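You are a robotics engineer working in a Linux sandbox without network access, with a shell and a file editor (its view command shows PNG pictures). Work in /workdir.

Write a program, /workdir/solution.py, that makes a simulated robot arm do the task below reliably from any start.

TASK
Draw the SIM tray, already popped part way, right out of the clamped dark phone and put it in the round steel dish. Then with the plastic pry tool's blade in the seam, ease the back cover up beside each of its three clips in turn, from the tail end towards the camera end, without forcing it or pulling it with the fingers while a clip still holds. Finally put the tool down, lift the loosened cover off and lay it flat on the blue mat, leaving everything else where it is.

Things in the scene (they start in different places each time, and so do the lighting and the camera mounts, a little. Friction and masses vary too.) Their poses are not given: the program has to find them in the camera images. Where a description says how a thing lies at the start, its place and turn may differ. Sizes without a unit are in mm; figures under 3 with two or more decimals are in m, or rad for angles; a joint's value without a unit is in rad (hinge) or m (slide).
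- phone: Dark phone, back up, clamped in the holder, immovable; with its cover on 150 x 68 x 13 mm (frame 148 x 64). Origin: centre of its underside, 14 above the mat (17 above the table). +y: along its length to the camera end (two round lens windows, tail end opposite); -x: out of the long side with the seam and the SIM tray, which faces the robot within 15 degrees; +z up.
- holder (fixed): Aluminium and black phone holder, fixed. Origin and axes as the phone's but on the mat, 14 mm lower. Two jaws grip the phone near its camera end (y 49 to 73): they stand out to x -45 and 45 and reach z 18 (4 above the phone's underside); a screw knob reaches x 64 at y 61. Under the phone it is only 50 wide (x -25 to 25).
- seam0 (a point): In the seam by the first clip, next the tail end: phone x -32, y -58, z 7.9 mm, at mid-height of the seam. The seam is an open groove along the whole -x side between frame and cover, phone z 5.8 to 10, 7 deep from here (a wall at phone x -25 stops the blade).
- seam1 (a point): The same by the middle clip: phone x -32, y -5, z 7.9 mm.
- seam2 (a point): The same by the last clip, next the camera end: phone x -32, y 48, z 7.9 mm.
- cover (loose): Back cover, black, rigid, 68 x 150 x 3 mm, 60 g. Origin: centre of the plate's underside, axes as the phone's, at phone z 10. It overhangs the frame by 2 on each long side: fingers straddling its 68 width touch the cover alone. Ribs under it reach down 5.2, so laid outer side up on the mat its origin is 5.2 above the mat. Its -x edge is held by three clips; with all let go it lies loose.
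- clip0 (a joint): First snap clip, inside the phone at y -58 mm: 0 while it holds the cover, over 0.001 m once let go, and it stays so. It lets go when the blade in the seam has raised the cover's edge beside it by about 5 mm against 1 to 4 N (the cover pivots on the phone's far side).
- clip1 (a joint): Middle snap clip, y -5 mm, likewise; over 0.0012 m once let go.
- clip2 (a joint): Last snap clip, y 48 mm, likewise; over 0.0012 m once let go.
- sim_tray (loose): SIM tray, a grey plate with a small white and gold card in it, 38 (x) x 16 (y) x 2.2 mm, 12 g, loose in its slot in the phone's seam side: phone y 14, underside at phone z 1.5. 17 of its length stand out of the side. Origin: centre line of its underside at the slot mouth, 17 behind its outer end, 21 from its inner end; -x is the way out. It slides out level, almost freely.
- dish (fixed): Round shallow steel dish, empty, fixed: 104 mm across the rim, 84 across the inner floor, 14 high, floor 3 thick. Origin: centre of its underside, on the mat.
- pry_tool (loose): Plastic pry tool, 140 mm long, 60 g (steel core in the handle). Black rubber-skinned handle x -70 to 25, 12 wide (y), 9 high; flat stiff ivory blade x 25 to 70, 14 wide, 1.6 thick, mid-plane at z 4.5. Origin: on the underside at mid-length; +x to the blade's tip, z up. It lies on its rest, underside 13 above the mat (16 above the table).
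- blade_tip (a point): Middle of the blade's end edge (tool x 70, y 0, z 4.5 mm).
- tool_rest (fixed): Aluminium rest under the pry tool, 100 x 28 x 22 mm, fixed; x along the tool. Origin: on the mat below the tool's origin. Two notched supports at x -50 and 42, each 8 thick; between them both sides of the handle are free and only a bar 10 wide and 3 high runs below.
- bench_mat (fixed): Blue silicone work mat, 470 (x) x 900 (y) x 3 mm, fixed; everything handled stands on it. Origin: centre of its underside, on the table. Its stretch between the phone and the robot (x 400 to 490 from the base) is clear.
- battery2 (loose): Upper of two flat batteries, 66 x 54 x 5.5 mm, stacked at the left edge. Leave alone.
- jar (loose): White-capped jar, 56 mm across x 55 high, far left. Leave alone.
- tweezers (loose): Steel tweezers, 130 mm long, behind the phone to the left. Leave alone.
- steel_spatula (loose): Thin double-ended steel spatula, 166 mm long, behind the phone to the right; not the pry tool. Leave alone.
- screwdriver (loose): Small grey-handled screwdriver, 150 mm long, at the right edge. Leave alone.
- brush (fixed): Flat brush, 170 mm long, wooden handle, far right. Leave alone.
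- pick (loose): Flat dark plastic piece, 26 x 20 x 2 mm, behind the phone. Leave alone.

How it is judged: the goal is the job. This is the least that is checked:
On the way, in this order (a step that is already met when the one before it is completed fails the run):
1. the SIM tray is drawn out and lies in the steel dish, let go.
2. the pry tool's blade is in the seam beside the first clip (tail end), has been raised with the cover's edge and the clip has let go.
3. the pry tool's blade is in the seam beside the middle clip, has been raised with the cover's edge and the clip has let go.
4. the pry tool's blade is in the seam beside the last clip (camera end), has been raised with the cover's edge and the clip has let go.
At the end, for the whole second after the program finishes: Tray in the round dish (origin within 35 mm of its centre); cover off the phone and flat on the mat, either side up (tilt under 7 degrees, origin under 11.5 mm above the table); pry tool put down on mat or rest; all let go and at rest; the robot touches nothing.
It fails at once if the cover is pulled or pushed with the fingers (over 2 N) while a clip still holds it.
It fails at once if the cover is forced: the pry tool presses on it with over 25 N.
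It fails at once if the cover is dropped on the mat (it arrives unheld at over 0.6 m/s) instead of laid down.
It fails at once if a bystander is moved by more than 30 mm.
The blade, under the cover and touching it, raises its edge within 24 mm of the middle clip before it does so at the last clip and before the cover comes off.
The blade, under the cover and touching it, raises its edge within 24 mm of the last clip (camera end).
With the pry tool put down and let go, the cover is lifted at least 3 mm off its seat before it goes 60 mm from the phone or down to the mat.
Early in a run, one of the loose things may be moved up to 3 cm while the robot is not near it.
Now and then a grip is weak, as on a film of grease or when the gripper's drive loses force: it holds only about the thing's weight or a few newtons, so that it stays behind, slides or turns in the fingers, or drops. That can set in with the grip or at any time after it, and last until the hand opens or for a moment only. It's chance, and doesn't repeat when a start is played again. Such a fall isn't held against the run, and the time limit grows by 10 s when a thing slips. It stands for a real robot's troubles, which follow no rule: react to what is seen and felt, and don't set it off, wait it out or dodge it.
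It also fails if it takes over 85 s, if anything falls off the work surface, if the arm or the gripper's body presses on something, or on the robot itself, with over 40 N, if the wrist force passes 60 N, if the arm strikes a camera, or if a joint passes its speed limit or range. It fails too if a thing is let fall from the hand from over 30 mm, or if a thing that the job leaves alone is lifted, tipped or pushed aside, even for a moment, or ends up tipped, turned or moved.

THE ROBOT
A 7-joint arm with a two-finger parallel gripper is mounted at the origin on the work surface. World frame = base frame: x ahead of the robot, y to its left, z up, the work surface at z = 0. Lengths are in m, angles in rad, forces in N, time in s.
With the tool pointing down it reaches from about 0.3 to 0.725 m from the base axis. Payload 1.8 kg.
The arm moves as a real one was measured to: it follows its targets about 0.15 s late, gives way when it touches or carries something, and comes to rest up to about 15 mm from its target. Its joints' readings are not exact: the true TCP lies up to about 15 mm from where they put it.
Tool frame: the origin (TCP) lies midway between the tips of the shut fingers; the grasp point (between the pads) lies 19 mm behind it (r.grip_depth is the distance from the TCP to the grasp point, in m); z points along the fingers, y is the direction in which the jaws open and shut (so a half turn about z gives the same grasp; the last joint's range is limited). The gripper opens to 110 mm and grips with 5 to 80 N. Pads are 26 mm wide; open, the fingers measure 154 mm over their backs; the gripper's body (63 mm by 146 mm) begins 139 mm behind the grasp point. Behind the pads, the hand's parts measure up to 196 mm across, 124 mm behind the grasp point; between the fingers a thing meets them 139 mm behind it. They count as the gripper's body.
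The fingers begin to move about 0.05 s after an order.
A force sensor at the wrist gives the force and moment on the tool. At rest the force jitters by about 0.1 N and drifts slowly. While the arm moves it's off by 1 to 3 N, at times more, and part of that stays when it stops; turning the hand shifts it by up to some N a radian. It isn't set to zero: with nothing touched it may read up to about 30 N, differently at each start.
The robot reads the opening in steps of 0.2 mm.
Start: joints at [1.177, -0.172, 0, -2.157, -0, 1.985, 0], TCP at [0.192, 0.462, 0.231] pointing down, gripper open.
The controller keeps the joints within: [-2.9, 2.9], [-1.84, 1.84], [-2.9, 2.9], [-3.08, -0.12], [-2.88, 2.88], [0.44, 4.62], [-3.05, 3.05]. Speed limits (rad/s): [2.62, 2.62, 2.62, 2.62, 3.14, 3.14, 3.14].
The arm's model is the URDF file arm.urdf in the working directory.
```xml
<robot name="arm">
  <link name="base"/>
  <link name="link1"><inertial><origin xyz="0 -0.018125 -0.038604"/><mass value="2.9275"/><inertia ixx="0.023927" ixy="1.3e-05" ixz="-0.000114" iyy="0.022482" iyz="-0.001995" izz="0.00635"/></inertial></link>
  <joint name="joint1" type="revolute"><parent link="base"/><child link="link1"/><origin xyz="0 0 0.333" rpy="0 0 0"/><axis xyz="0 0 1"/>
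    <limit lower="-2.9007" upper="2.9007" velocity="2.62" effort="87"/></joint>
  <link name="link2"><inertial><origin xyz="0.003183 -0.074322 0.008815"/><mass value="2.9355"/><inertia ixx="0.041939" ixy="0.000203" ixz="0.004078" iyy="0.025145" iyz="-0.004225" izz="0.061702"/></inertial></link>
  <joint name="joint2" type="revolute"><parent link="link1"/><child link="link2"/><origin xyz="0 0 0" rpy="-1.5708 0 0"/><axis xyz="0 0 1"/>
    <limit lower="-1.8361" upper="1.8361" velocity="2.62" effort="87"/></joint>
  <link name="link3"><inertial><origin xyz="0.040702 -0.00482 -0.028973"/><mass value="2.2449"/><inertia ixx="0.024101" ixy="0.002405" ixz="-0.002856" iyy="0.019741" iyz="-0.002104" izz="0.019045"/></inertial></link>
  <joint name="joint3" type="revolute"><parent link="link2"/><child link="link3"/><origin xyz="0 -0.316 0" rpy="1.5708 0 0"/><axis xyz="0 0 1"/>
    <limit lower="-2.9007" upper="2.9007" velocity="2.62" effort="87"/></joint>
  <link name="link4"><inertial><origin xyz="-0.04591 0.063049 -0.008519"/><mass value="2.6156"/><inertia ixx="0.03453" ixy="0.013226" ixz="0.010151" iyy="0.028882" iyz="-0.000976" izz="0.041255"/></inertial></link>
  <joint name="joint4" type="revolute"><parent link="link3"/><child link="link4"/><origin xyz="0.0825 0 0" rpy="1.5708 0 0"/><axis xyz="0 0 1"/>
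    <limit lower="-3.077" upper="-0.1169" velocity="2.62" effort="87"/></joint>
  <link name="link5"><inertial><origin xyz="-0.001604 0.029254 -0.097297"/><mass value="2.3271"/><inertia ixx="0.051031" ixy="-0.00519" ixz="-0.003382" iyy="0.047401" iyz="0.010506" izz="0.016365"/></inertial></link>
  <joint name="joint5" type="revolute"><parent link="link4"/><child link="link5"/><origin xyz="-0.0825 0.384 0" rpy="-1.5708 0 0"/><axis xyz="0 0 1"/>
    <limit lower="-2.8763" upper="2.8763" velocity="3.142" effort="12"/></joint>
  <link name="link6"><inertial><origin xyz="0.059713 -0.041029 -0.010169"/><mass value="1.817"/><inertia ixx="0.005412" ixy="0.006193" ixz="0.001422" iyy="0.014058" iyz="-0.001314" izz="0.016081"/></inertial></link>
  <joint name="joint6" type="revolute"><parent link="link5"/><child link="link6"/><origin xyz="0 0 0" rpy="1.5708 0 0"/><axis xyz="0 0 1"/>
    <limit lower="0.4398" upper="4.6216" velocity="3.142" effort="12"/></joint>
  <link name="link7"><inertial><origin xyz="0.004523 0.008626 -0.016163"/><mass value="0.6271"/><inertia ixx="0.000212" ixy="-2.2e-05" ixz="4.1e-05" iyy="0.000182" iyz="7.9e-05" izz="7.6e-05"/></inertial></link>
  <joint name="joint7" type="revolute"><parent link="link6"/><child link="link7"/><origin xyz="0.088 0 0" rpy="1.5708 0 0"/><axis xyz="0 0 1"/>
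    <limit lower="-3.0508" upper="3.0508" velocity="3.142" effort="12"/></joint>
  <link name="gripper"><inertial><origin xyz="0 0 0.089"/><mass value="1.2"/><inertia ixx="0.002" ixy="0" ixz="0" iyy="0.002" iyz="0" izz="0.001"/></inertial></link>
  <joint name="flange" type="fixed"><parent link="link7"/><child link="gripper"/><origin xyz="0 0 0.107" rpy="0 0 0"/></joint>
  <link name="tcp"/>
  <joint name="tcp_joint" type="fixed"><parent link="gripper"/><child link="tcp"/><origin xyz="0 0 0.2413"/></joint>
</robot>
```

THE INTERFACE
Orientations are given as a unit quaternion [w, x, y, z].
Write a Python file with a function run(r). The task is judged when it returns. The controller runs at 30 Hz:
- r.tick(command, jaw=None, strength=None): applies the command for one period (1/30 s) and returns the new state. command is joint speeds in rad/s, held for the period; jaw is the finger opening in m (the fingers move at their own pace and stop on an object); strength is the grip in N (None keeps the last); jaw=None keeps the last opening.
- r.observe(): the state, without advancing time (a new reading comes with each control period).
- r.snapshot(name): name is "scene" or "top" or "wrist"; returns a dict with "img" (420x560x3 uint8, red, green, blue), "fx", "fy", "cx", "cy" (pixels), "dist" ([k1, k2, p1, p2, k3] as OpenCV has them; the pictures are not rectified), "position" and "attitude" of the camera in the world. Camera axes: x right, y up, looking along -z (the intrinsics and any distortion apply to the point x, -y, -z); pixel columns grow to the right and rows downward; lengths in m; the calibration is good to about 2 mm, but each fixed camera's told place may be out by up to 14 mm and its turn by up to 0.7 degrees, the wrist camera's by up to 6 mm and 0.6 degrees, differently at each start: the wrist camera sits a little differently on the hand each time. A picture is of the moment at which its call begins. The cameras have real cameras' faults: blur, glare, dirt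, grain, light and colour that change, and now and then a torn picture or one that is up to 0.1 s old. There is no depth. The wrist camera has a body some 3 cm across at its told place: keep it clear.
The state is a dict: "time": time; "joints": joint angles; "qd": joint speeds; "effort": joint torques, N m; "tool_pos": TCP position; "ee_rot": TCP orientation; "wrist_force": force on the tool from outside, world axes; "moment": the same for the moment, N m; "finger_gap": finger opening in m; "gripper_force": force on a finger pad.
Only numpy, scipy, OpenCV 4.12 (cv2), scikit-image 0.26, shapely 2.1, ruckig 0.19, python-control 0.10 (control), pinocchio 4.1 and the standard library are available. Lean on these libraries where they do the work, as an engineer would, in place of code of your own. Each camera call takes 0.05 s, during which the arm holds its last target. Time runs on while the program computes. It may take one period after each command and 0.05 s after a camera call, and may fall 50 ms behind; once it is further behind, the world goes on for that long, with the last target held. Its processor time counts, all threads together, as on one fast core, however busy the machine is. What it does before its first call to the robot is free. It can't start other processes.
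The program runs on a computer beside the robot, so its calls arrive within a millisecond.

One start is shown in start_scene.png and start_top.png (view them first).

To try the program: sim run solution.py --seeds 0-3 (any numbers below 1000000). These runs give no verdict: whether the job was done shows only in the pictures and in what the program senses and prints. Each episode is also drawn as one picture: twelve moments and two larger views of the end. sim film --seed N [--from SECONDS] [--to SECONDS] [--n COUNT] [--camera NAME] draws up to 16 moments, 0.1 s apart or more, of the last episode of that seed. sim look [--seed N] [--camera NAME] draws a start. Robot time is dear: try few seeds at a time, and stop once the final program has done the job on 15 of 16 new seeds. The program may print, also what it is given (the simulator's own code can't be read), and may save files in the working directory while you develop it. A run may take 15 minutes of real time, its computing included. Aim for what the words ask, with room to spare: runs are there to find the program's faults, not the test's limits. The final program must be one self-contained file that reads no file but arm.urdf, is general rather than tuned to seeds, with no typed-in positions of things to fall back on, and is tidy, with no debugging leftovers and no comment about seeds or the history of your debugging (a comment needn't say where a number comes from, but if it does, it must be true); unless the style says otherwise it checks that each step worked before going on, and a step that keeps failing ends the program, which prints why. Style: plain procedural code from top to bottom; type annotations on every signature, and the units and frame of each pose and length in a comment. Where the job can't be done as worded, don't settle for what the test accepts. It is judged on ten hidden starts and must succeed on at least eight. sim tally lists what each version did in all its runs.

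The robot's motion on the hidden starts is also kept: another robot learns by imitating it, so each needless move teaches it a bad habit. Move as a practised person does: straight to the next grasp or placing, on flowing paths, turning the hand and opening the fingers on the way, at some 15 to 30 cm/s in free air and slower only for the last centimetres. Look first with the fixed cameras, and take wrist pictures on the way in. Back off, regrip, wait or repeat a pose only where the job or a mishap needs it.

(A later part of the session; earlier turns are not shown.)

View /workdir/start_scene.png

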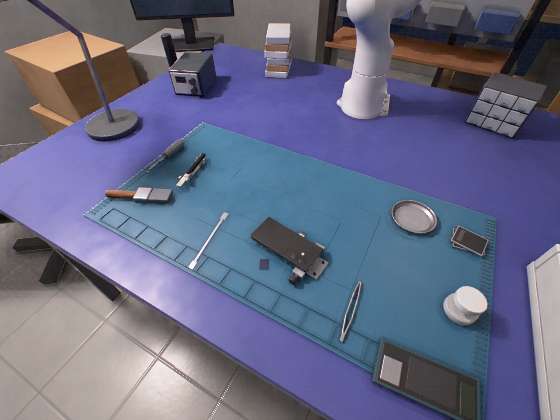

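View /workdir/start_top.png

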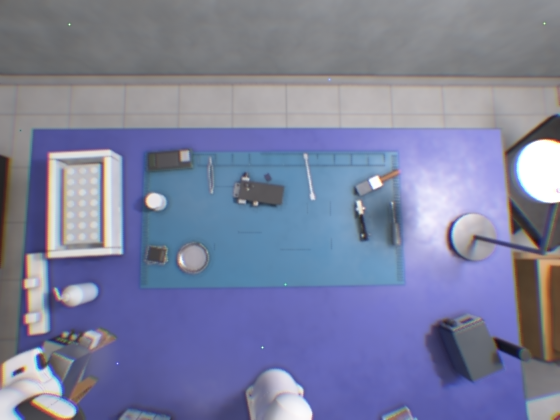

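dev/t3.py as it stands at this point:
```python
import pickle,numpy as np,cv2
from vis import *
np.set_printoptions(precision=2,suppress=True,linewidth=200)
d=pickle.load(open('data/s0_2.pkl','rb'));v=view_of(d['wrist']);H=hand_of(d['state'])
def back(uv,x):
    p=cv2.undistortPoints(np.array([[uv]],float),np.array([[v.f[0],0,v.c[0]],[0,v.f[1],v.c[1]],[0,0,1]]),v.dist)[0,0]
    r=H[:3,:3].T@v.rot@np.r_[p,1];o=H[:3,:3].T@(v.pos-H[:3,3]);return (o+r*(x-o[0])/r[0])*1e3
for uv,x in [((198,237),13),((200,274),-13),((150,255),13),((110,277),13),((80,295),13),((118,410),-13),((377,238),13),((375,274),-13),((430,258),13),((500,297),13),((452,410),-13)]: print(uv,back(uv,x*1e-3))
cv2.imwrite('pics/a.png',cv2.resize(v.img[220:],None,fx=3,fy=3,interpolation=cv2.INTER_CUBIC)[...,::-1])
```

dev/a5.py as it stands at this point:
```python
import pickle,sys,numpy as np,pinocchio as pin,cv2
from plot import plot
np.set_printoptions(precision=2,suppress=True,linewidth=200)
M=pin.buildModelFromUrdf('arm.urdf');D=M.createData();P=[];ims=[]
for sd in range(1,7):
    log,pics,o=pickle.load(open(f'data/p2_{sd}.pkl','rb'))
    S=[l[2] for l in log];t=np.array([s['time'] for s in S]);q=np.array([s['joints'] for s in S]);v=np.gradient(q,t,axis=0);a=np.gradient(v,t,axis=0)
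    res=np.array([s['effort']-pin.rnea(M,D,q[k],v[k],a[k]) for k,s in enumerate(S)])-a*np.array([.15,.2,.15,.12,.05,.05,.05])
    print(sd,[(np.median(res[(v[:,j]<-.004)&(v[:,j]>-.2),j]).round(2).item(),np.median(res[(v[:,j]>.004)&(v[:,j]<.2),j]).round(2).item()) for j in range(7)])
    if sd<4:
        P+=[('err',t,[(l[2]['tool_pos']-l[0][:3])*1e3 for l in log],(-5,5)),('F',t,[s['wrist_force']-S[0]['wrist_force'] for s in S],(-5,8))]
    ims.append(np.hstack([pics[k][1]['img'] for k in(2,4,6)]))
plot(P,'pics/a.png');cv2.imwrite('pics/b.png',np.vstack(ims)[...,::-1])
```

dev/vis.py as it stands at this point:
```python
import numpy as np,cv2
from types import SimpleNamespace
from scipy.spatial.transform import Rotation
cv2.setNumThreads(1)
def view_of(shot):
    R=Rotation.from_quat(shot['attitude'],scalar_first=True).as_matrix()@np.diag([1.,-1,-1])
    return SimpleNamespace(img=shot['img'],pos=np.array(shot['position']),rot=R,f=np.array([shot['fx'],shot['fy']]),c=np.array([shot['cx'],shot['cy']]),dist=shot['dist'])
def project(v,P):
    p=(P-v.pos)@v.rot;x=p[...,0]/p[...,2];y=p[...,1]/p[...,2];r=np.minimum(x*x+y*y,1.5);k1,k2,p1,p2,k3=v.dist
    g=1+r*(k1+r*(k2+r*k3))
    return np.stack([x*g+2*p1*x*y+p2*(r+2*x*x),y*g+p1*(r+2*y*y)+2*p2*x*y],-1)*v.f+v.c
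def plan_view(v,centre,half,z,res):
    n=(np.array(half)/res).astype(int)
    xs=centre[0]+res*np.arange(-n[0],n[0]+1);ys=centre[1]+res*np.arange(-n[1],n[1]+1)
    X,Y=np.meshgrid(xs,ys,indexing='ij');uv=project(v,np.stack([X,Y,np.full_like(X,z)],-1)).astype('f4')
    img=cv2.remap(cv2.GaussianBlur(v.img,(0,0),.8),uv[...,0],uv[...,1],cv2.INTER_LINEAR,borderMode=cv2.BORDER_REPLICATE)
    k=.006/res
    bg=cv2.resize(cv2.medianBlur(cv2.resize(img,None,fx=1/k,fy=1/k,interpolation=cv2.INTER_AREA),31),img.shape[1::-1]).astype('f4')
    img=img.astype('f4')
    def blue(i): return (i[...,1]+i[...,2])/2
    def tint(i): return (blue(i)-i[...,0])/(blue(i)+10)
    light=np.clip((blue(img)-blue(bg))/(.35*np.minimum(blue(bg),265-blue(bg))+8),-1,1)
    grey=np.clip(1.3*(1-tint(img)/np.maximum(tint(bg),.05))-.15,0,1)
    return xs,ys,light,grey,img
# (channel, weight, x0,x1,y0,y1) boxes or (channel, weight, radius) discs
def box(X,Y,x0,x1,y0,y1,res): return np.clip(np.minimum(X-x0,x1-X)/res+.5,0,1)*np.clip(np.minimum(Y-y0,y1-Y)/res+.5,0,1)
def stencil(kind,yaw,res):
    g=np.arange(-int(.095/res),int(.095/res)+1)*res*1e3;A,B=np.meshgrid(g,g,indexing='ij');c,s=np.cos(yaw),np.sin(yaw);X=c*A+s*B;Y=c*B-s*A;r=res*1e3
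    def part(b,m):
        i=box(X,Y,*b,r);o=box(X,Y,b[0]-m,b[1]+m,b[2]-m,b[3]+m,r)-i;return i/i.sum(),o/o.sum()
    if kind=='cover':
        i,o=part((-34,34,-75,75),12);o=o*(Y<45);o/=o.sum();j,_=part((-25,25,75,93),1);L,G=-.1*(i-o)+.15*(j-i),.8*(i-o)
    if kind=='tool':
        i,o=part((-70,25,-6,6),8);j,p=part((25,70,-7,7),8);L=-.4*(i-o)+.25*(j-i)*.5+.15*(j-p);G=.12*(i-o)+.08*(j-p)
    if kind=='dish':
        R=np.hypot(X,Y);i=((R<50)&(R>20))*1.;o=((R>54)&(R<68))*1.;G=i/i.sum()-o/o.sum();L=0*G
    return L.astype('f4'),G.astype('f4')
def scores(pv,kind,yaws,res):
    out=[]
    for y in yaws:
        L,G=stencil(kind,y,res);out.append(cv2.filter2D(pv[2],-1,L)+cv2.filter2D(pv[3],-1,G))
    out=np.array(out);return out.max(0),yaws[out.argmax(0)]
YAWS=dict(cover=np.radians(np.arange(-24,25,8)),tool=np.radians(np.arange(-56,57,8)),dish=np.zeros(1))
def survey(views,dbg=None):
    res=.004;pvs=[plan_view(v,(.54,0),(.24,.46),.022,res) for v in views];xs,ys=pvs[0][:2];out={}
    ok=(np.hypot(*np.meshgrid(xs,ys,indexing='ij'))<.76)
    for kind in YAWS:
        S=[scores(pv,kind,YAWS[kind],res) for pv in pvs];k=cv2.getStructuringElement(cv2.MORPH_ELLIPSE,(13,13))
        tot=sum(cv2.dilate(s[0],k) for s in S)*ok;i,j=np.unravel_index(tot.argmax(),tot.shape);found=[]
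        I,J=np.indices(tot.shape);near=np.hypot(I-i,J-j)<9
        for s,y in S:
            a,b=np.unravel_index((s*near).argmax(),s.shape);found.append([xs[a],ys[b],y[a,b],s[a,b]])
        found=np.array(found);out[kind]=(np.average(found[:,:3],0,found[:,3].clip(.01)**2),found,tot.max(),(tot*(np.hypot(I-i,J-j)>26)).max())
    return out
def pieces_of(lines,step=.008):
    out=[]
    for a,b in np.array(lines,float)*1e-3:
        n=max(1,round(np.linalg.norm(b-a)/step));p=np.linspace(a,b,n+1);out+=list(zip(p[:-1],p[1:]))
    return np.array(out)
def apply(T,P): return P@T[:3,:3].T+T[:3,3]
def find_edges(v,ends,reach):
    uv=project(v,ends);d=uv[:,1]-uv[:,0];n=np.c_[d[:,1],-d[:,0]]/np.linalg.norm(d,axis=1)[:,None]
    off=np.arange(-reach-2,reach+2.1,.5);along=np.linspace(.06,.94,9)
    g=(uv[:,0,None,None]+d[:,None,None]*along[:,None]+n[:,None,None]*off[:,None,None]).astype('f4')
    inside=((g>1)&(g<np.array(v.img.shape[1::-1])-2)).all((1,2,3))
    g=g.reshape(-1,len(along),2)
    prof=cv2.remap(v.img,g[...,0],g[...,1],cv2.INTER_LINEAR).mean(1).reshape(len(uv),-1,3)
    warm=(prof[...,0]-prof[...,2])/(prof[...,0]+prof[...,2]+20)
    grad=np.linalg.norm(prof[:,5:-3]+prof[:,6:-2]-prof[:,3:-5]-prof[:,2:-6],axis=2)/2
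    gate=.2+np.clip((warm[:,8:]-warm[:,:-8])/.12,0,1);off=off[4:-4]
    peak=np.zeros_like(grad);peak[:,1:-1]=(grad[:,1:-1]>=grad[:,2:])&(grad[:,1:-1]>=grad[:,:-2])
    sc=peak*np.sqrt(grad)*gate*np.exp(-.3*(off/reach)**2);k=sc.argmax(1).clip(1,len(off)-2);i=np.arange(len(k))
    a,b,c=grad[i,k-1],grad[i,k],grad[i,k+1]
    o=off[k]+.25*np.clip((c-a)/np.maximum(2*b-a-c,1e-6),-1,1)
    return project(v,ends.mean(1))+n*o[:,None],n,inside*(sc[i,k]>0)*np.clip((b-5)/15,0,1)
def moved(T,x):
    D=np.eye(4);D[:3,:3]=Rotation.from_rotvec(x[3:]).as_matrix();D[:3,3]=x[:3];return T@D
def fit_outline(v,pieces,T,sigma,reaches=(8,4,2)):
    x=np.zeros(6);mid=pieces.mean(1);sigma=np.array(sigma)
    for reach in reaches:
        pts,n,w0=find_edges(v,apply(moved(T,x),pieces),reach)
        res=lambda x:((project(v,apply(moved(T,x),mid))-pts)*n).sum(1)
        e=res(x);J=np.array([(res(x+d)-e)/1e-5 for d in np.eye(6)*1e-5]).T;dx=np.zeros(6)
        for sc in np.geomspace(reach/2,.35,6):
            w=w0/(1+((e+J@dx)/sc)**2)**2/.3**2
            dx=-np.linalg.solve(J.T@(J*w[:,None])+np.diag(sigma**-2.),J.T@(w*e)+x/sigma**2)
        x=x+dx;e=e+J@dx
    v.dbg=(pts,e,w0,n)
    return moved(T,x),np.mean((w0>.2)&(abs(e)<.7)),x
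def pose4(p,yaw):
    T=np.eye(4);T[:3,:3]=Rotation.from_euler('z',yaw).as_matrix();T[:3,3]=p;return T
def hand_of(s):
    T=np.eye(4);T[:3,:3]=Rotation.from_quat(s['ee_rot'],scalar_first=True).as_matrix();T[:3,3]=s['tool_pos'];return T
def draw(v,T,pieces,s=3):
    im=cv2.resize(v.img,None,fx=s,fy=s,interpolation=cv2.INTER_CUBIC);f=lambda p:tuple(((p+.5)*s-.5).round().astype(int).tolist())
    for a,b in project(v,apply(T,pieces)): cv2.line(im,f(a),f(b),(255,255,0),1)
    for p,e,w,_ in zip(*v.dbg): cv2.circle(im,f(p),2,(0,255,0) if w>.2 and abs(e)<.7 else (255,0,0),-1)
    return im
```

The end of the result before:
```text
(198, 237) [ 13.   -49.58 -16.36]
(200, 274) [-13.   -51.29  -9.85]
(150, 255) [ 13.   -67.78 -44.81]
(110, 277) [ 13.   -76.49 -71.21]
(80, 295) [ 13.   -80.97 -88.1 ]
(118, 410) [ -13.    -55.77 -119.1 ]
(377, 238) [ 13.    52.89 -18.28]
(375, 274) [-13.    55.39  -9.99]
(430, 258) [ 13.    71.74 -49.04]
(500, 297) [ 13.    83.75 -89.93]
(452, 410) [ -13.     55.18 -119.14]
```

```bash
cd /workdir; cat > dev/t3.py <<'E'
import pickle,numpy as np,cv2
from vis import *
from scipy.optimize import least_squares
np.set_printoptions(precision=2,suppress=True,linewidth=200)
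def fingers(gap,m):
    a,b,y0,y1,t0,t1,t2,t3=m;g=gap*500
    R=[[(a-2,g+y0,0),(-a+2,g+y0,0)],[(-a,g+y0,0),(-b,g+y1,-100)],[(a,g+t1,-20),(a,g+t0,-1)],[(a,g+t2,-40),(a,g+t1,-20)],[(a,g+t3,-60),(a,g+t2,-40)]]
    R=np.array(R,float);L=R[:,::-1]*[1,-1,1];n=[4,12,3,3,3]*2;out=[]
    for (p,q),k in zip(np.r_[R,L]*1e-3,n): P=np.linspace(p,q,k+1);out+=list(zip(P[:-1],P[1:]))
    return np.array(out)
obs=[]
for i in range(12):
    d=pickle.load(open(f'data/s0_{i}.pkl','rb'));obs.append((i,view_of(d['wrist']),hand_of(d['state']),d['state']['finger_gap']))
for i in range(1,7):
    for n,c,s in pickle.load(open(f'data/p2_{i}.pkl','rb'))[1]:
        if s['finger_gap']>.03: obs.append((i,view_of(c),hand_of(s),s['finger_gap']))
m=np.array([12.5,13,0,0,2,9,16,22.]);X=np.zeros((12,6));sig=np.array([.003]*3+[.006]*3)
for i,v,H,g in obs[:12]: X[i]=fit_outline(v,fingers(g,m),H,sig,(14,8,4))[2]
for reach in(6,4,3,2):
    E=[find_edges(v,apply(moved(H,X[i]),fingers(g,m)),reach) for i,v,H,g in obs]
    def res(p):
        m=p[:8];X=p[8:].reshape(12,6)*sig
        return np.concatenate([((project(v,apply(moved(H,X[i]),fingers(g,m).mean(1)))-e[0])*e[1]).sum(1)*e[2]/.3 for (i,v,H,g),e in zip(obs,E)]+[p[8:]*.7])
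    p=least_squares(res,np.r_[m,(X/sig).ravel()],loss='soft_l1',max_nfev=8).x;m=p[:8];X=p[8:].reshape(12,6)*sig;print(m,np.median(abs(res(p)))*.3)
print(X*1e3)
ims=[]
for i,v,H,g in obs:
    T,q,x=fit_outline(v,fingers(g,m),H,sig,(14,6,3,2));print(i,round(g,3),round(q,2),(x-X[i])*1e3)
    if len(ims)<4: ims.append(draw(v,T,fingers(g,m))[640:1150])
cv2.imwrite('pics/a.png',np.vstack(ims)[...,::-1])
E
python dev/t3.py
```

View /workdir/pics/a.png

```text
[12.93 12.93 -0.14 -0.24 -0.    9.8  17.56 22.85] 0.31324677800160666
[12.77 13.1  -0.29 -0.24  0.22 10.4  19.29 23.56] 0.27783961462571594
[12.59 12.65 -0.31 -0.23  0.95 11.43 21.06 23.79] 0.24757852345010897
[12.47 12.33 -0.32 -0.21  1.48 12.59 22.14 23.78] 0.19847719094129193
[[ -3.51   1.42  -3.92   3.73  -0.73  -3.13]
 [ -2.25  -3.77  -3.28   1.01   7.87  -5.21]
 [ -4.18   1.58  -1.83  -4.58  10.37   3.47]
 [ -0.48   0.18  -5.13   3.97   1.6   -1.55]
 [  1.35   0.43   1.77   3.44   1.81  -7.5 ]
 [  4.51   1.79   0.2   -2.28  14.07   2.17]
 [ -0.4    1.98  -6.43   2.88   8.59  -3.04]
 [ -1.43  -1.    -3.78  -3.46  -2.97  -7.89]
 [ -1.76  -1.24  -4.86  -5.49 -13.4    4.28]
 [  0.37   2.89  -4.49 -10.4    6.65  -9.62]
 [ -3.79  -3.59   0.04   7.26   0.77   6.31]
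 [ -5.51   2.73  -0.58  -8.03   1.92   3.8 ]]
0 0.111 0.9 [0.17 0.03 0.22 1.19 2.02 2.77]
1 0.111 0.72 [ -0.17  -0.02  -0.29  -4.36 -11.62  -0.07]
2 0.111 0.88 [ 0.06 -0.03  0.59 -4.11 -5.25 -2.42]
3 0.111 0.84 [0.1  0.09 0.37 1.25 1.42 3.51]
4 0.111 0.78 [ 0.26  0.19 -0.63 -6.52 11.39 -0.65]
5 0.111 0.64 [-0.42 -0.06  0.03 -5.19 -5.97 -7.53]
6 0.111 0.8 [-0.72  0.06 -0.56  1.55 -9.24  4.03]
7 0.111 0.92 [0.05 0.01 0.08 0.32 0.64 0.7 ]
8 0.111 0.64 [0.55 0.05 0.86 4.04 7.12 9.61]
9 0.111 0.68 [ 0.04  0.08  0.65  4.95 -1.52 11.64]
10 0.111 0.8 [ 0.13 -0.15  0.25 -6.44 -6.49 -7.36]
11 0.111 0.84 [0.17 0.04 0.35 1.03 1.74 2.8 ]
1 0.111 0.68 [ -0.17  -0.01  -0.33  -4.45 -11.87   0.02]
1 0.11 0.88 [-0.23  0.03  0.53  0.26 -0.05  1.73]
1 0.04 0.86 [-0.62 -0.17  2.41  2.05 -3.92  0.56]
1 0.04 0.84 [-0.62 -0.05  1.72  1.74 -3.95  6.22]
1 0.04 0.82 [-0.63 -0.03  1.48  1.65 -4.21  6.86]
2 0.111 0.88 [ 0.06 -0.04  0.6  -4.13 -5.13 -2.32]
2 0.11 0.86 [ 0.05  0.01  0.15 -0.76 -0.77 -1.99]
2 0.04 0.82 [ 0.02  0.01  0.23 -0.1  -6.42 -0.61]
2 0.04 0.86 [ -0.52  -0.09  -1.5    0.47 -10.06  -0.78]
2 0.04 0.9 [ -0.49  -0.12  -1.65   1.08 -10.03  -0.02]
3 0.111 0.84 [0.11 0.08 0.37 1.29 1.5  3.46]
3 0.11 0.86 [ 0.34 -0.07  0.2  -1.82  3.74 -3.44]
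3 0.04 0.9 [0.27 0.04 1.3  0.61 1.99 6.8 ]
3 0.04 0.86 [ 0.12 -0.05 -0.32 -0.09  0.03 -2.79]
3 0.04 0.84 [0.38 0.03 1.65 1.   3.59 9.09]
4 0.111 0.74 [ 0.24  0.17 -0.54 -6.62 11.58 -0.78]
4 0.11 0.82 [ 0.36 -0.27  0.15 -4.96  3.84  2.61]
4 0.04 0.8 [-0.63  0.12  1.56 -3.66  4.   -6.96]
4 0.04 0.88 [ 0.61  0.08 -1.65 -1.4   2.3  -0.08]
4 0.04 0.84 [ 0.4   0.03 -1.24 -0.78  0.29  0.37]
5 0.111 0.66 [-0.55 -0.07  0.1  -5.01 -8.23 -6.55]
5 0.11 0.8 [ 0.04  0.05  0.48 -1.41 -0.27 -1.51]
5 0.04 0.82 [-0.84 -0.24  4.05  1.67 -8.3  -8.1 ]
5 0.04 0.9 [ -0.56  -0.05  -1.41   1.27 -14.45   0.27]
5 0.04 0.9 [ -0.52  -0.15  -2.22   2.27 -13.45  -0.45]
6 0.111 0.76 [-0.56  0.02 -0.27  1.35 -7.31  2.66]
6 0.11 0.82 [ -0.05   0.17  -0.61   5.32 -12.73   1.92]
6 0.04 0.82 [ 0.87  0.23 -2.93  0.64 -8.63  0.57]
6 0.04 0.82 [-0.61 -0.16  2.49  1.5  -6.56 -2.01]
6 0.04 0.82 [-0.55 -0.09  1.99  1.38 -6.08  1.17]
```

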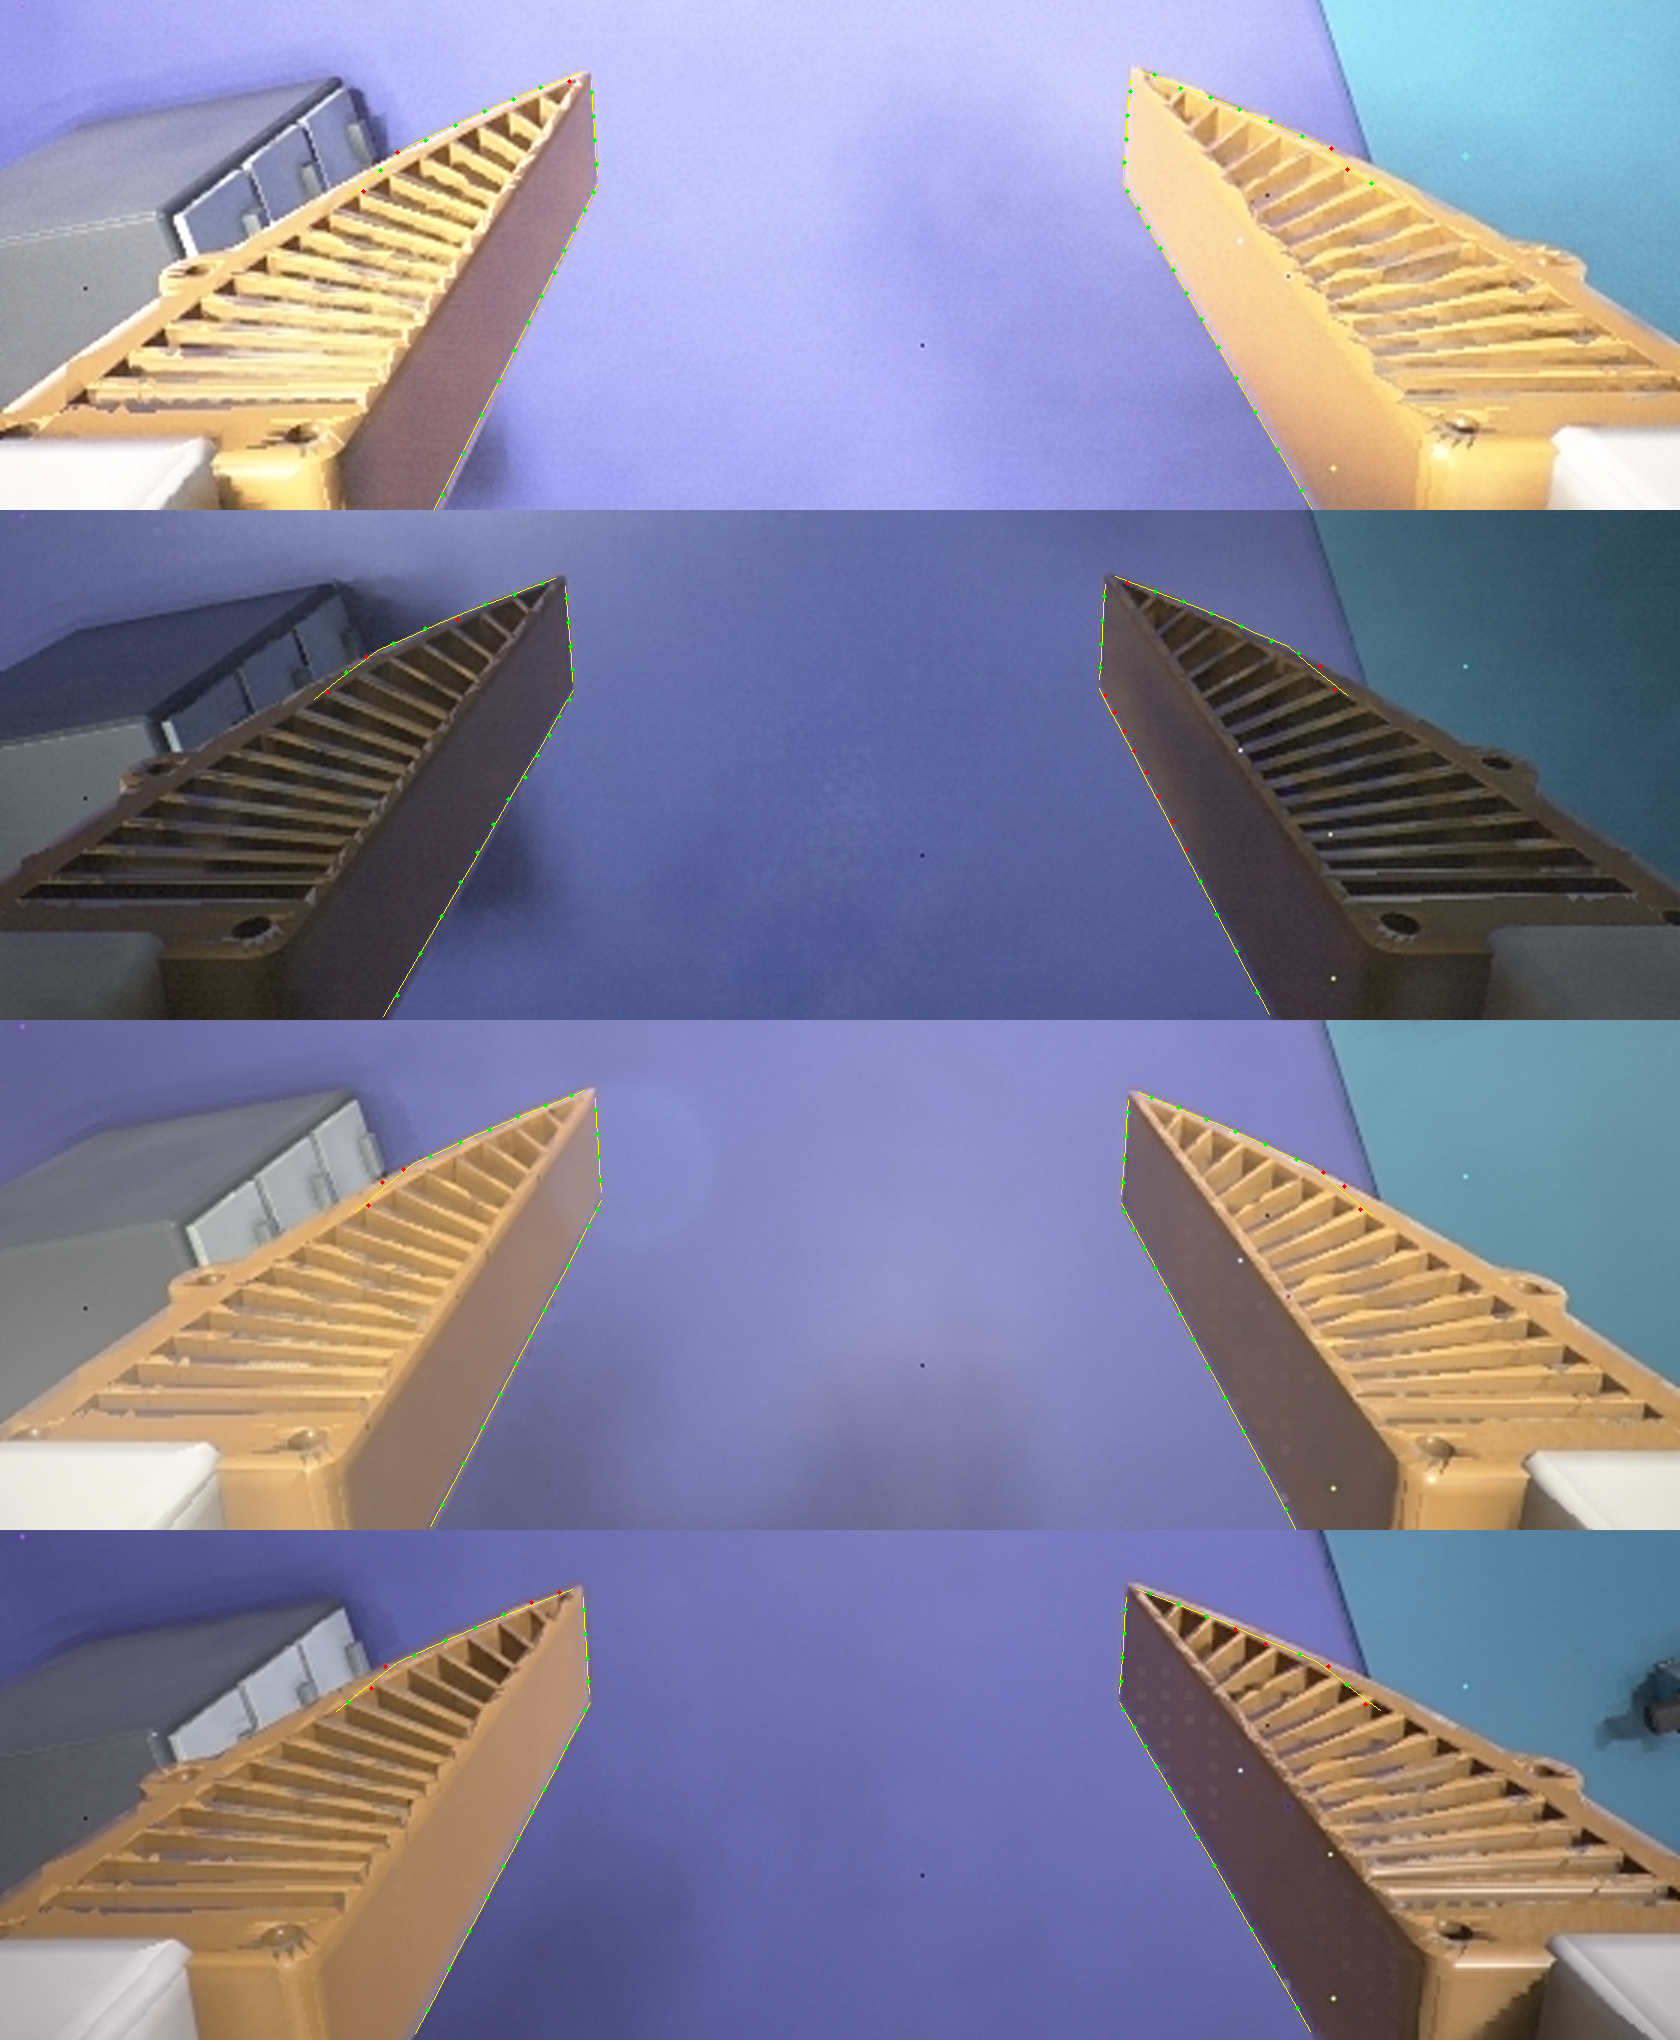

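```bash
cd /workdir; sed -i 's/m=np.array(\[12.5,13,0,0,2,9,16,22.\])/m=np.array([12.9,12.9,-.2,-.2,2.5,13.5,23,30.])/; s/\[.006\]\*3/[.004]*3/; s/for reach in(6,4,3,2)/for reach in(4,3,3,2,2,2)/' dev/t3.py; python dev/t3.py | head -31
cat >> dev/vis.py <<'E'
def locate(v,kind,guess,z,span,turn,res=.002):
    pv=plan_view(v,guess[:2],(span+.1,span+.1),z,res)
    s,y=scores(pv,kind,guess[2]+np.arange(-turn,turn+.01,.07),res)
    s=s*(np.hypot(*np.meshgrid(pv[0]-guess[0],pv[1]-guess[1],indexing='ij'))<span)
    i,j=np.unravel_index(s.argmax(),s.shape);return np.array([pv[0][i],pv[1][j],y[i,j]]),s[i,j]
def loop(pts): return [(pts[i],pts[(i+1)%len(pts)]) for i in range(len(pts))]
COVER=pieces_of(loop([(-34,-75,13),(34,-75,13),(34,75,13),(-34,75,13)]))
TOOL=np.r_[pieces_of([[(34,-7,5.3),(70,-7,5.3)],[(70,7,5.3),(34,7,5.3)],[(-66,-6,7),(12,-6,7)],[(12,6,7),(-66,6,7)]]),pieces_of([[(70,-6,5.3),(70,6,5.3)],[(-70,4.5,2),(-70,-4.5,2)]],.003)]
E
cat > dev/t4.py <<'E'
import pickle,numpy as np,cv2,time
from vis import *
np.set_printoptions(precision=2,suppress=True,linewidth=200)
def fingers(gap,m):
    a,b,y0,y1,t0,t1,t2,t3=m;g=gap*500
    R=[[(a-2,g+y0,0),(-a+2,g+y0,0)],[(-a,g+y0,0),(-b,g+y1,-100)],[(a,g+t1,-20),(a,g+t0,-1)],[(a,g+t2,-40),(a,g+t1,-20)],[(a,g+t3,-60),(a,g+t2,-40)]]
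    R=np.array(R,float);L=R[:,::-1]*[1,-1,1];n=[4,12,3,3,3]*2;out=[]
    for (p,q),k in zip(np.r_[R,L]*1e-3,n): P=np.linspace(p,q,k+1);out+=list(zip(P[:-1],P[1:]))
    return np.array(out)
import sys;m=np.array(eval(sys.argv[1]));ims=[]
TZ={1:(6.4,6.2),2:(5.5,6.7),3:(5.5,6),4:(5.3,5.9),5:(6.2,5.9),6:(5.3,6)}
for sd in range(1,7):
    log,pics,o=pickle.load(open(f'data/p2_{sd}.pkl','rb'));xs=[]
    for n,c,s in pics[:2]:
        xs.append(fit_outline(view_of(c),fingers(s['finger_gap'],m),hand_of(s),[.003]*3+[.004]*3,(14,6,3,2))[2])
    x=np.mean(xs,0);print('seed',sd,x*1e3,(xs[0]-xs[1])*1e3)
    for n,c,s in pics[1:8]:
        v=view_of(c);H=hand_of(s);C=H@np.linalg.inv(moved(H,x));v.pos=apply(C,v.pos);v.rot=C[:3,:3]@v.rot
        t=time.process_time();g,sc=locate(v,n,o[n][0],.03 if n=='cover' else .022,.05,.14);t1=time.process_time()
        z=.017 if n=='cover' else .016
        T,q,dx=fit_outline(v,COVER if n=='cover' else TOOL,pose4(np.r_[g[:2],z+.003],g[2]),[.004,.004,.004,.01,.01,.05],(8,4,2))
        print(n,'%.2f %.2f'%(sc,q),T[:3,3]*1e3,Rotation.from_matrix(T[:3,:3]).as_euler('xyz')*1e3,'zvis-ztouch %.2f'%((T[2,3]-z)*1e3-(TZ[sd][n=='tool']-3)),'%.3f %.3f'%(t1-t,time.process_time()-t1))
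        if c is pics[2][1] : ims.append(draw(v,T,COVER)[200:800,450:1400])
        if c is pics[6][1] : ims[-1]=np.hstack([ims[-1],cv2.resize(draw(v,T,TOOL)[250:1050,700:1100],(300,600))])
cv2.imwrite('pics/a.png',np.vstack(ims[:3])[...,::-1])
E
```

```text
[12.95 12.7  -0.17 -0.22 -0.37 11.29 21.16 28.75] 0.2149364297869822
[12.71 12.88 -0.28 -0.2   0.95 11.89 21.68 29.26] 0.18655520022316027
[12.67 12.84 -0.3  -0.2   0.9  11.94 21.76 29.33] 0.19041904454534783
[12.6  12.9  -0.3  -0.18  1.2  12.63 22.06 29.52] 0.16276106350205158
[12.61 12.9  -0.3  -0.18  1.19 12.77 22.03 29.53] 0.15755959124617577
[12.6  12.9  -0.3  -0.18  1.26 12.81 22.07 29.54] 0.15522099293879868
[[ -3.6    1.38  -4.19   3.5   -6.65  -4.5 ]
 [ -2.55  -3.77  -3.4    1.45   2.    -4.02]
 [ -4.23   1.57  -1.8   -4.6    4.77   2.97]
 [ -0.19   0.16  -4.39   3.98  -1.43  -1.43]
 [  1.31   0.48   1.54   1.84   2.36  -5.76]
 [  4.44   1.79   0.37  -1.86   7.53   2.66]
 [ -0.61   1.99  -6.62   3.17   1.23  -2.41]
 [ -1.5   -1.    -3.87  -3.35  -8.97  -7.53]
 [ -0.27  -1.51 -13.56  -5.24   0.22  -0.13]
 [  0.47   2.99  -4.48  -6.58   2.47  -0.39]
 [ -3.72  -3.66   0.2    6.32  -2.76   1.86]
 [ -5.34   2.76  -0.16  -7.34  -2.24   5.81]]
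0 0.111 0.9 [0.16 0.07 0.1  0.64 2.24 3.08]
1 0.111 0.78 [ 0.54  0.63 -2.83 -9.01 -3.7   2.98]
2 0.111 0.96 [-0.01  0.01  0.54  1.19  0.7   0.92]
3 0.111 0.82 [-0.09  0.09 -0.27  0.91  0.37  2.59]
4 0.111 0.9 [-0.33 -0.12  0.99 -1.29  0.18  0.99]
5 0.111 0.92 [-0.03 -0.05  0.29 -0.18 -0.73  0.95]
6 0.111 0.92 [-0.16  0.05  0.03  0.75 -2.61  2.22]
7 0.111 0.86 [0.3  0.07 0.31 1.48 4.01 3.75]
8 0.111 0.72 [-0.1  -0.01  0.8   0.14 -1.28  0.11]
9 0.111 0.76 [-0.25 -0.05  0.51  2.29 -3.36  2.8 ]
10 0.111 0.86 [ 0.15 -0.    0.12 -0.61  2.33 -1.26]
11 0.111 0.98 [ 0.08 -0.03  0.1   0.08  1.29 -0.74]
1 0.111 0.74 [-0.07  0.1  -0.02  0.96 -3.37  2.62]
```

```bash
cd /workdir; sed -i 's|gate=.2+np.clip((warm\[:,8:\]-warm\[:,:-8\])/.12,0,1);|gate=.2+np.clip((warm[:,8:]-warm[:,:-8])/.12,0,1)*np.clip(.3-warm[:,:-8]/.12,0,1);|' dev/vis.py; python dev/t3.py | sed -n 6,42p;  python dev/t4.py "[12.6,12.9,-.3,-.18,1.3,12.85,22.1,29.55]"
```

View /workdir/pics/a.png

```text
[12.72 12.83 -0.28 -0.18  1.24 12.75 21.97 29.41] 0.14737804347292313
[[ -3.48   1.38  -4.17   3.59  -4.08  -4.48]
 [ -2.63  -3.78  -3.37   1.62   1.37  -3.69]
 [ -4.28   1.57  -1.75  -4.56   4.48   3.11]
 [ -0.03   0.15  -4.21   3.8    1.58  -2.65]
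 [  0.98   0.42   2.22   2.2    0.33  -5.26]
 [  4.42   1.79   0.43  -1.77   8.17   2.9 ]
 [ -0.7    1.99  -6.58   3.26   0.43  -1.92]
 [ -1.43  -0.97  -3.78  -2.73  -7.56  -5.86]
 [ -0.3   -1.16 -11.82  -5.27  -0.19   7.46]
 [  0.53   3.    -4.48  -6.35   3.96   0.06]
 [ -3.68  -3.67   0.21   5.96  -1.56   1.04]
 [ -5.35   2.75  -0.14  -7.66  -1.95   4.98]]
0 0.111 0.88 [0.1  0.07 0.22 0.39 0.94 2.78]
1 0.111 0.74 [ 0.58  0.66 -2.82 -8.51 -1.88  3.02]
2 0.111 0.96 [0.01 0.02 0.42 1.1  1.11 0.83]
3 0.111 0.88 [-0.14 -0.22  1.14  1.15 -0.71 -3.55]
4 0.111 0.94 [-0.21 -0.13  0.56 -0.61  0.5   1.14]
5 0.111 0.94 [-0.08 -0.02  0.19 -0.58 -1.75  0.8 ]
6 0.111 0.94 [-0.1   0.04 -0.01  0.73 -1.67  1.78]
7 0.111 0.9 [0.25 0.04 0.25 0.99 3.48 2.3 ]
8 0.111 0.72 [-0.04 -0.    0.79  0.25 -0.1   0.6 ]
9 0.111 0.76 [-0.35 -0.06  0.56  2.16 -5.11  2.71]
10 0.111 0.8 [ 0.2  -0.02  0.24 -0.61  2.29 -1.38]
11 0.111 0.94 [ 0.09 -0.01  0.03  0.36  1.54  0.28]
1 0.111 0.72 [-0.06  0.09 -0.02  0.96 -2.85  2.49]
1 0.11 0.96 [-0.2  -0.02  0.22  0.31 -1.82  0.26]
1 0.04 0.96 [-0.29 -0.09  1.37  0.69 -0.31 -0.13]
1 0.04 0.96 [-0.26 -0.06  0.97  0.81 -0.1   2.25]
1 0.04 0.94 [-0.3  -0.03  0.92  0.62 -0.74  2.27]
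2 0.111 0.96 [0.   0.01 0.43 1.   1.21 0.78]
2 0.11 0.88 [-0.13 -0.05 -0.18  0.02 -2.19 -1.45]
2 0.04 0.9 [ 0.06  0.02 -0.46  0.01 -2.92 -0.07]
2 0.04 0.84 [-0.06 -0.02  0.02  0.11 -3.73  1.16]
2 0.04 0.88 [-0.17 -0.02  0.24  0.23 -4.46  1.39]
3 0.111 0.88 [-0.14 -0.24  1.17  1.22 -0.59 -3.51]
3 0.11 0.88 [ 0.16  0.06 -0.3  -0.13  1.74  2.59]
seed 1 [-2.41 -3.49 -4.34 -0.1   1.83 -1.75] [ 0.76  0.6  -2.36 -3.8   4.81  3.44]
cover 0.91 0.89 [685.55  60.65  16.62] [  2.85 -10.31 234.19] zvis-ztouch -3.78 0.027 0.006
cover 0.98 0.93 [685.84  62.01  18.3 ] [-10.74  -0.41 242.12] zvis-ztouch -2.10 0.024 0.005
cover 0.85 0.81 [684.2   63.29  15.07] [ -4.54  -2.63 245.22] zvis-ztouch -5.33 0.021 0.005
cover 0.74 0.59 [684.28  64.3   16.32] [  2.61  -5.13 245.35] zvis-ztouch -4.08 0.022 0.005
tool 0.74 0.86 [ 558.97 -216.8    21.15] [  0.59   3.96 132.83] zvis-ztouch 1.95 0.022 0.004
tool 0.57 0.80 [ 559.48 -215.37   21.  ] [  0.88   5.41 135.26] zvis-ztouch 1.80 0.022 0.004
tool 0.67 0.74 [ 560.84 -211.5    23.05] [  0.07   3.42 130.75] zvis-ztouch 3.85 0.021 0.004
seed 2 [-4.3   1.56 -1.59 -4.16  4.1   2.81] [0.12 0.03 0.62 1.33 2.98 2.07]
cover 0.97 0.89 [574.57  68.78  18.21] [  -7.05    6.01 -206.08] zvis-ztouch -1.29 0.023 0.005
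cover 0.96 0.85 [574.12  70.21  17.8 ] [  -7.98    5.29 -202.79] zvis-ztouch -1.70 0.021 0.005
cover 0.93 0.76 [573.62  71.96  17.78] [ -16.01   -3.85 -201.81] zvis-ztouch -1.72 0.022 0.005
cover 0.95 0.74 [573.25  73.69  17.5 ] [ -13.46   -9.16 -200.37] zvis-ztouch -2.00 0.021 0.005
tool 0.73 0.77 [576.59 283.27  22.05] [  0.42   2.66 234.39] zvis-ztouch 2.35 0.021 0.004
tool 0.76 0.83 [575.76 284.61  22.04] [  0.35   4.41 233.84] zvis-ztouch 2.34 0.020 0.004
tool 0.63 0.43 [573.96 286.9   17.22] [  0.42  -0.38 204.96] zvis-ztouch -2.48 0.020 0.004
seed 3 [-0.05  0.06 -3.7   4.57  1.46 -2.75] [-0.27 -0.36  1.68  1.41 -2.07 -7.56]
cover 0.95 0.91 [571.42  52.2   18.08] [  1.32 -10.59  50.44] zvis-ztouch -1.42 0.020 0.004
cover 0.95 0.85 [571.06  53.8   18.38] [  4.13 -10.52  51.95] zvis-ztouch -1.12 0.021 0.005
cover 0.91 0.83 [570.53  55.07  16.93] [ 5.89 -5.07 57.31] zvis-ztouch -2.57 0.021 0.005
cover 0.58 0.19 [565.75  56.48  17.75] [-0.45 -0.1  -2.17] zvis-ztouch -1.75 0.021 0.005
tool 0.79 0.89 [511.76 222.85  22.02] [  0.75   4.8  -57.45] zvis-ztouch 3.02 0.021 0.004
tool 0.79 0.77 [510.97 224.13  22.56] [  0.58   4.22 -54.76] zvis-ztouch 3.56 0.022 0.004
tool 0.66 0.80 [509.49 224.57  19.51] [  1.23  -1.35 -42.52] zvis-ztouch 0.51 0.021 0.004
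seed 4 [ 1.34  0.08  1.12  0.71  1.8  -6.94] [-0.77  0.57  2.76 -0.2   1.16  4.78]
cover 1.02 0.80 [554.91  41.87  17.43] [  -5.94   -5.16 -209.93] zvis-ztouch -1.87 0.020 0.005
cover 1.04 0.80 [554.64  43.53  16.94] [ -13.03  -10.3  -206.6 ] zvis-ztouch -2.36 0.020 0.005
cover 0.68 0.54 [553.82  44.66  16.44] [  -0.63   -5.67 -207.73] zvis-ztouch -2.86 0.020 0.004
cover 0.70 0.48 [553.91  46.58  16.35] [  -0.7    -5.58 -199.02] zvis-ztouch -2.95 0.021 0.005
tool 0.77 1.00 [ 442.73 -357.73   20.5 ] [  0.9    2.93 439.09] zvis-ztouch 1.60 0.024 0.005
tool 0.69 0.97 [ 443.66 -356.28   20.74] [  1.1    4.21 439.17] zvis-ztouch 1.84 0.021 0.004
tool 0.74 0.74 [ 445.35 -353.11   20.16] [ -2.06   1.8  441.57] zvis-ztouch 1.26 0.021 0.004
seed 5 [ 4.16  1.58  1.49 -0.49  4.72  2.04] [ 0.52  0.31 -1.59 -2.16  5.04  3.76]
cover 0.99 0.85 [663.17  11.15  18.75] [   1.41   -7.39 -111.49] zvis-ztouch -1.45 0.020 0.005
cover 1.01 0.76 [663.4   12.4   20.31] [  -8.16   -4.84 -106.05] zvis-ztouch 0.11 0.022 0.005
cover 0.72 0.59 [662.78  14.16  17.82] [   3.38   -8.93 -103.53] zvis-ztouch -2.38 0.022 0.005
cover 0.59 0.52 [662.57  15.88  18.18] [  -0.62   -6.8  -101.07] zvis-ztouch -2.02 0.021 0.005
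tool 0.83 1.00 [ 441.67 -348.57   23.24] [  0.64   8.3  502.13] zvis-ztouch 4.34 0.022 0.005
tool 0.85 0.89 [ 442.56 -346.9    23.36] [  0.11   8.27 501.32] zvis-ztouch 4.46 0.022 0.004
tool 0.70 0.69 [ 443.94 -343.75   23.2 ] [ -1.06   2.64 504.52] zvis-ztouch 4.30 0.022 0.004
seed 6 [-0.35  2.43 -8.67  3.21 -2.14  1.58] [-0.88 -0.82  4.36  2.09  1.02 -3.05]
cover 1.01 0.83 [485.43 -43.98  16.01] [ -7.19  -0.8  -51.51] zvis-ztouch -3.29 0.025 0.005
cover 1.01 0.80 [485.4  -42.    15.67] [-15.18  -7.82 -49.7 ] zvis-ztouch -3.63 0.023 0.005
cover 0.97 0.87 [484.12 -41.05  14.88] [-12.12  -8.71 -47.94] zvis-ztouch -4.42 0.022 0.005
cover 0.67 0.46 [484.68 -38.1   18.03] [  1.27  -1.61 -42.78] zvis-ztouch -1.27 0.022 0.005
tool 0.81 0.97 [ 478.16 -305.1    20.57] [  0.69   5.29 681.18] zvis-ztouch 1.57 0.022 0.004
tool 0.85 0.91 [ 478.69 -303.46   20.49] [  0.88   8.29 680.84] zvis-ztouch 1.49 0.023 0.004
tool 0.66 0.69 [ 479.65 -300.05   19.76] [  0.97   4.3  681.18] zvis-ztouch 0.76 0.022 0.004
```

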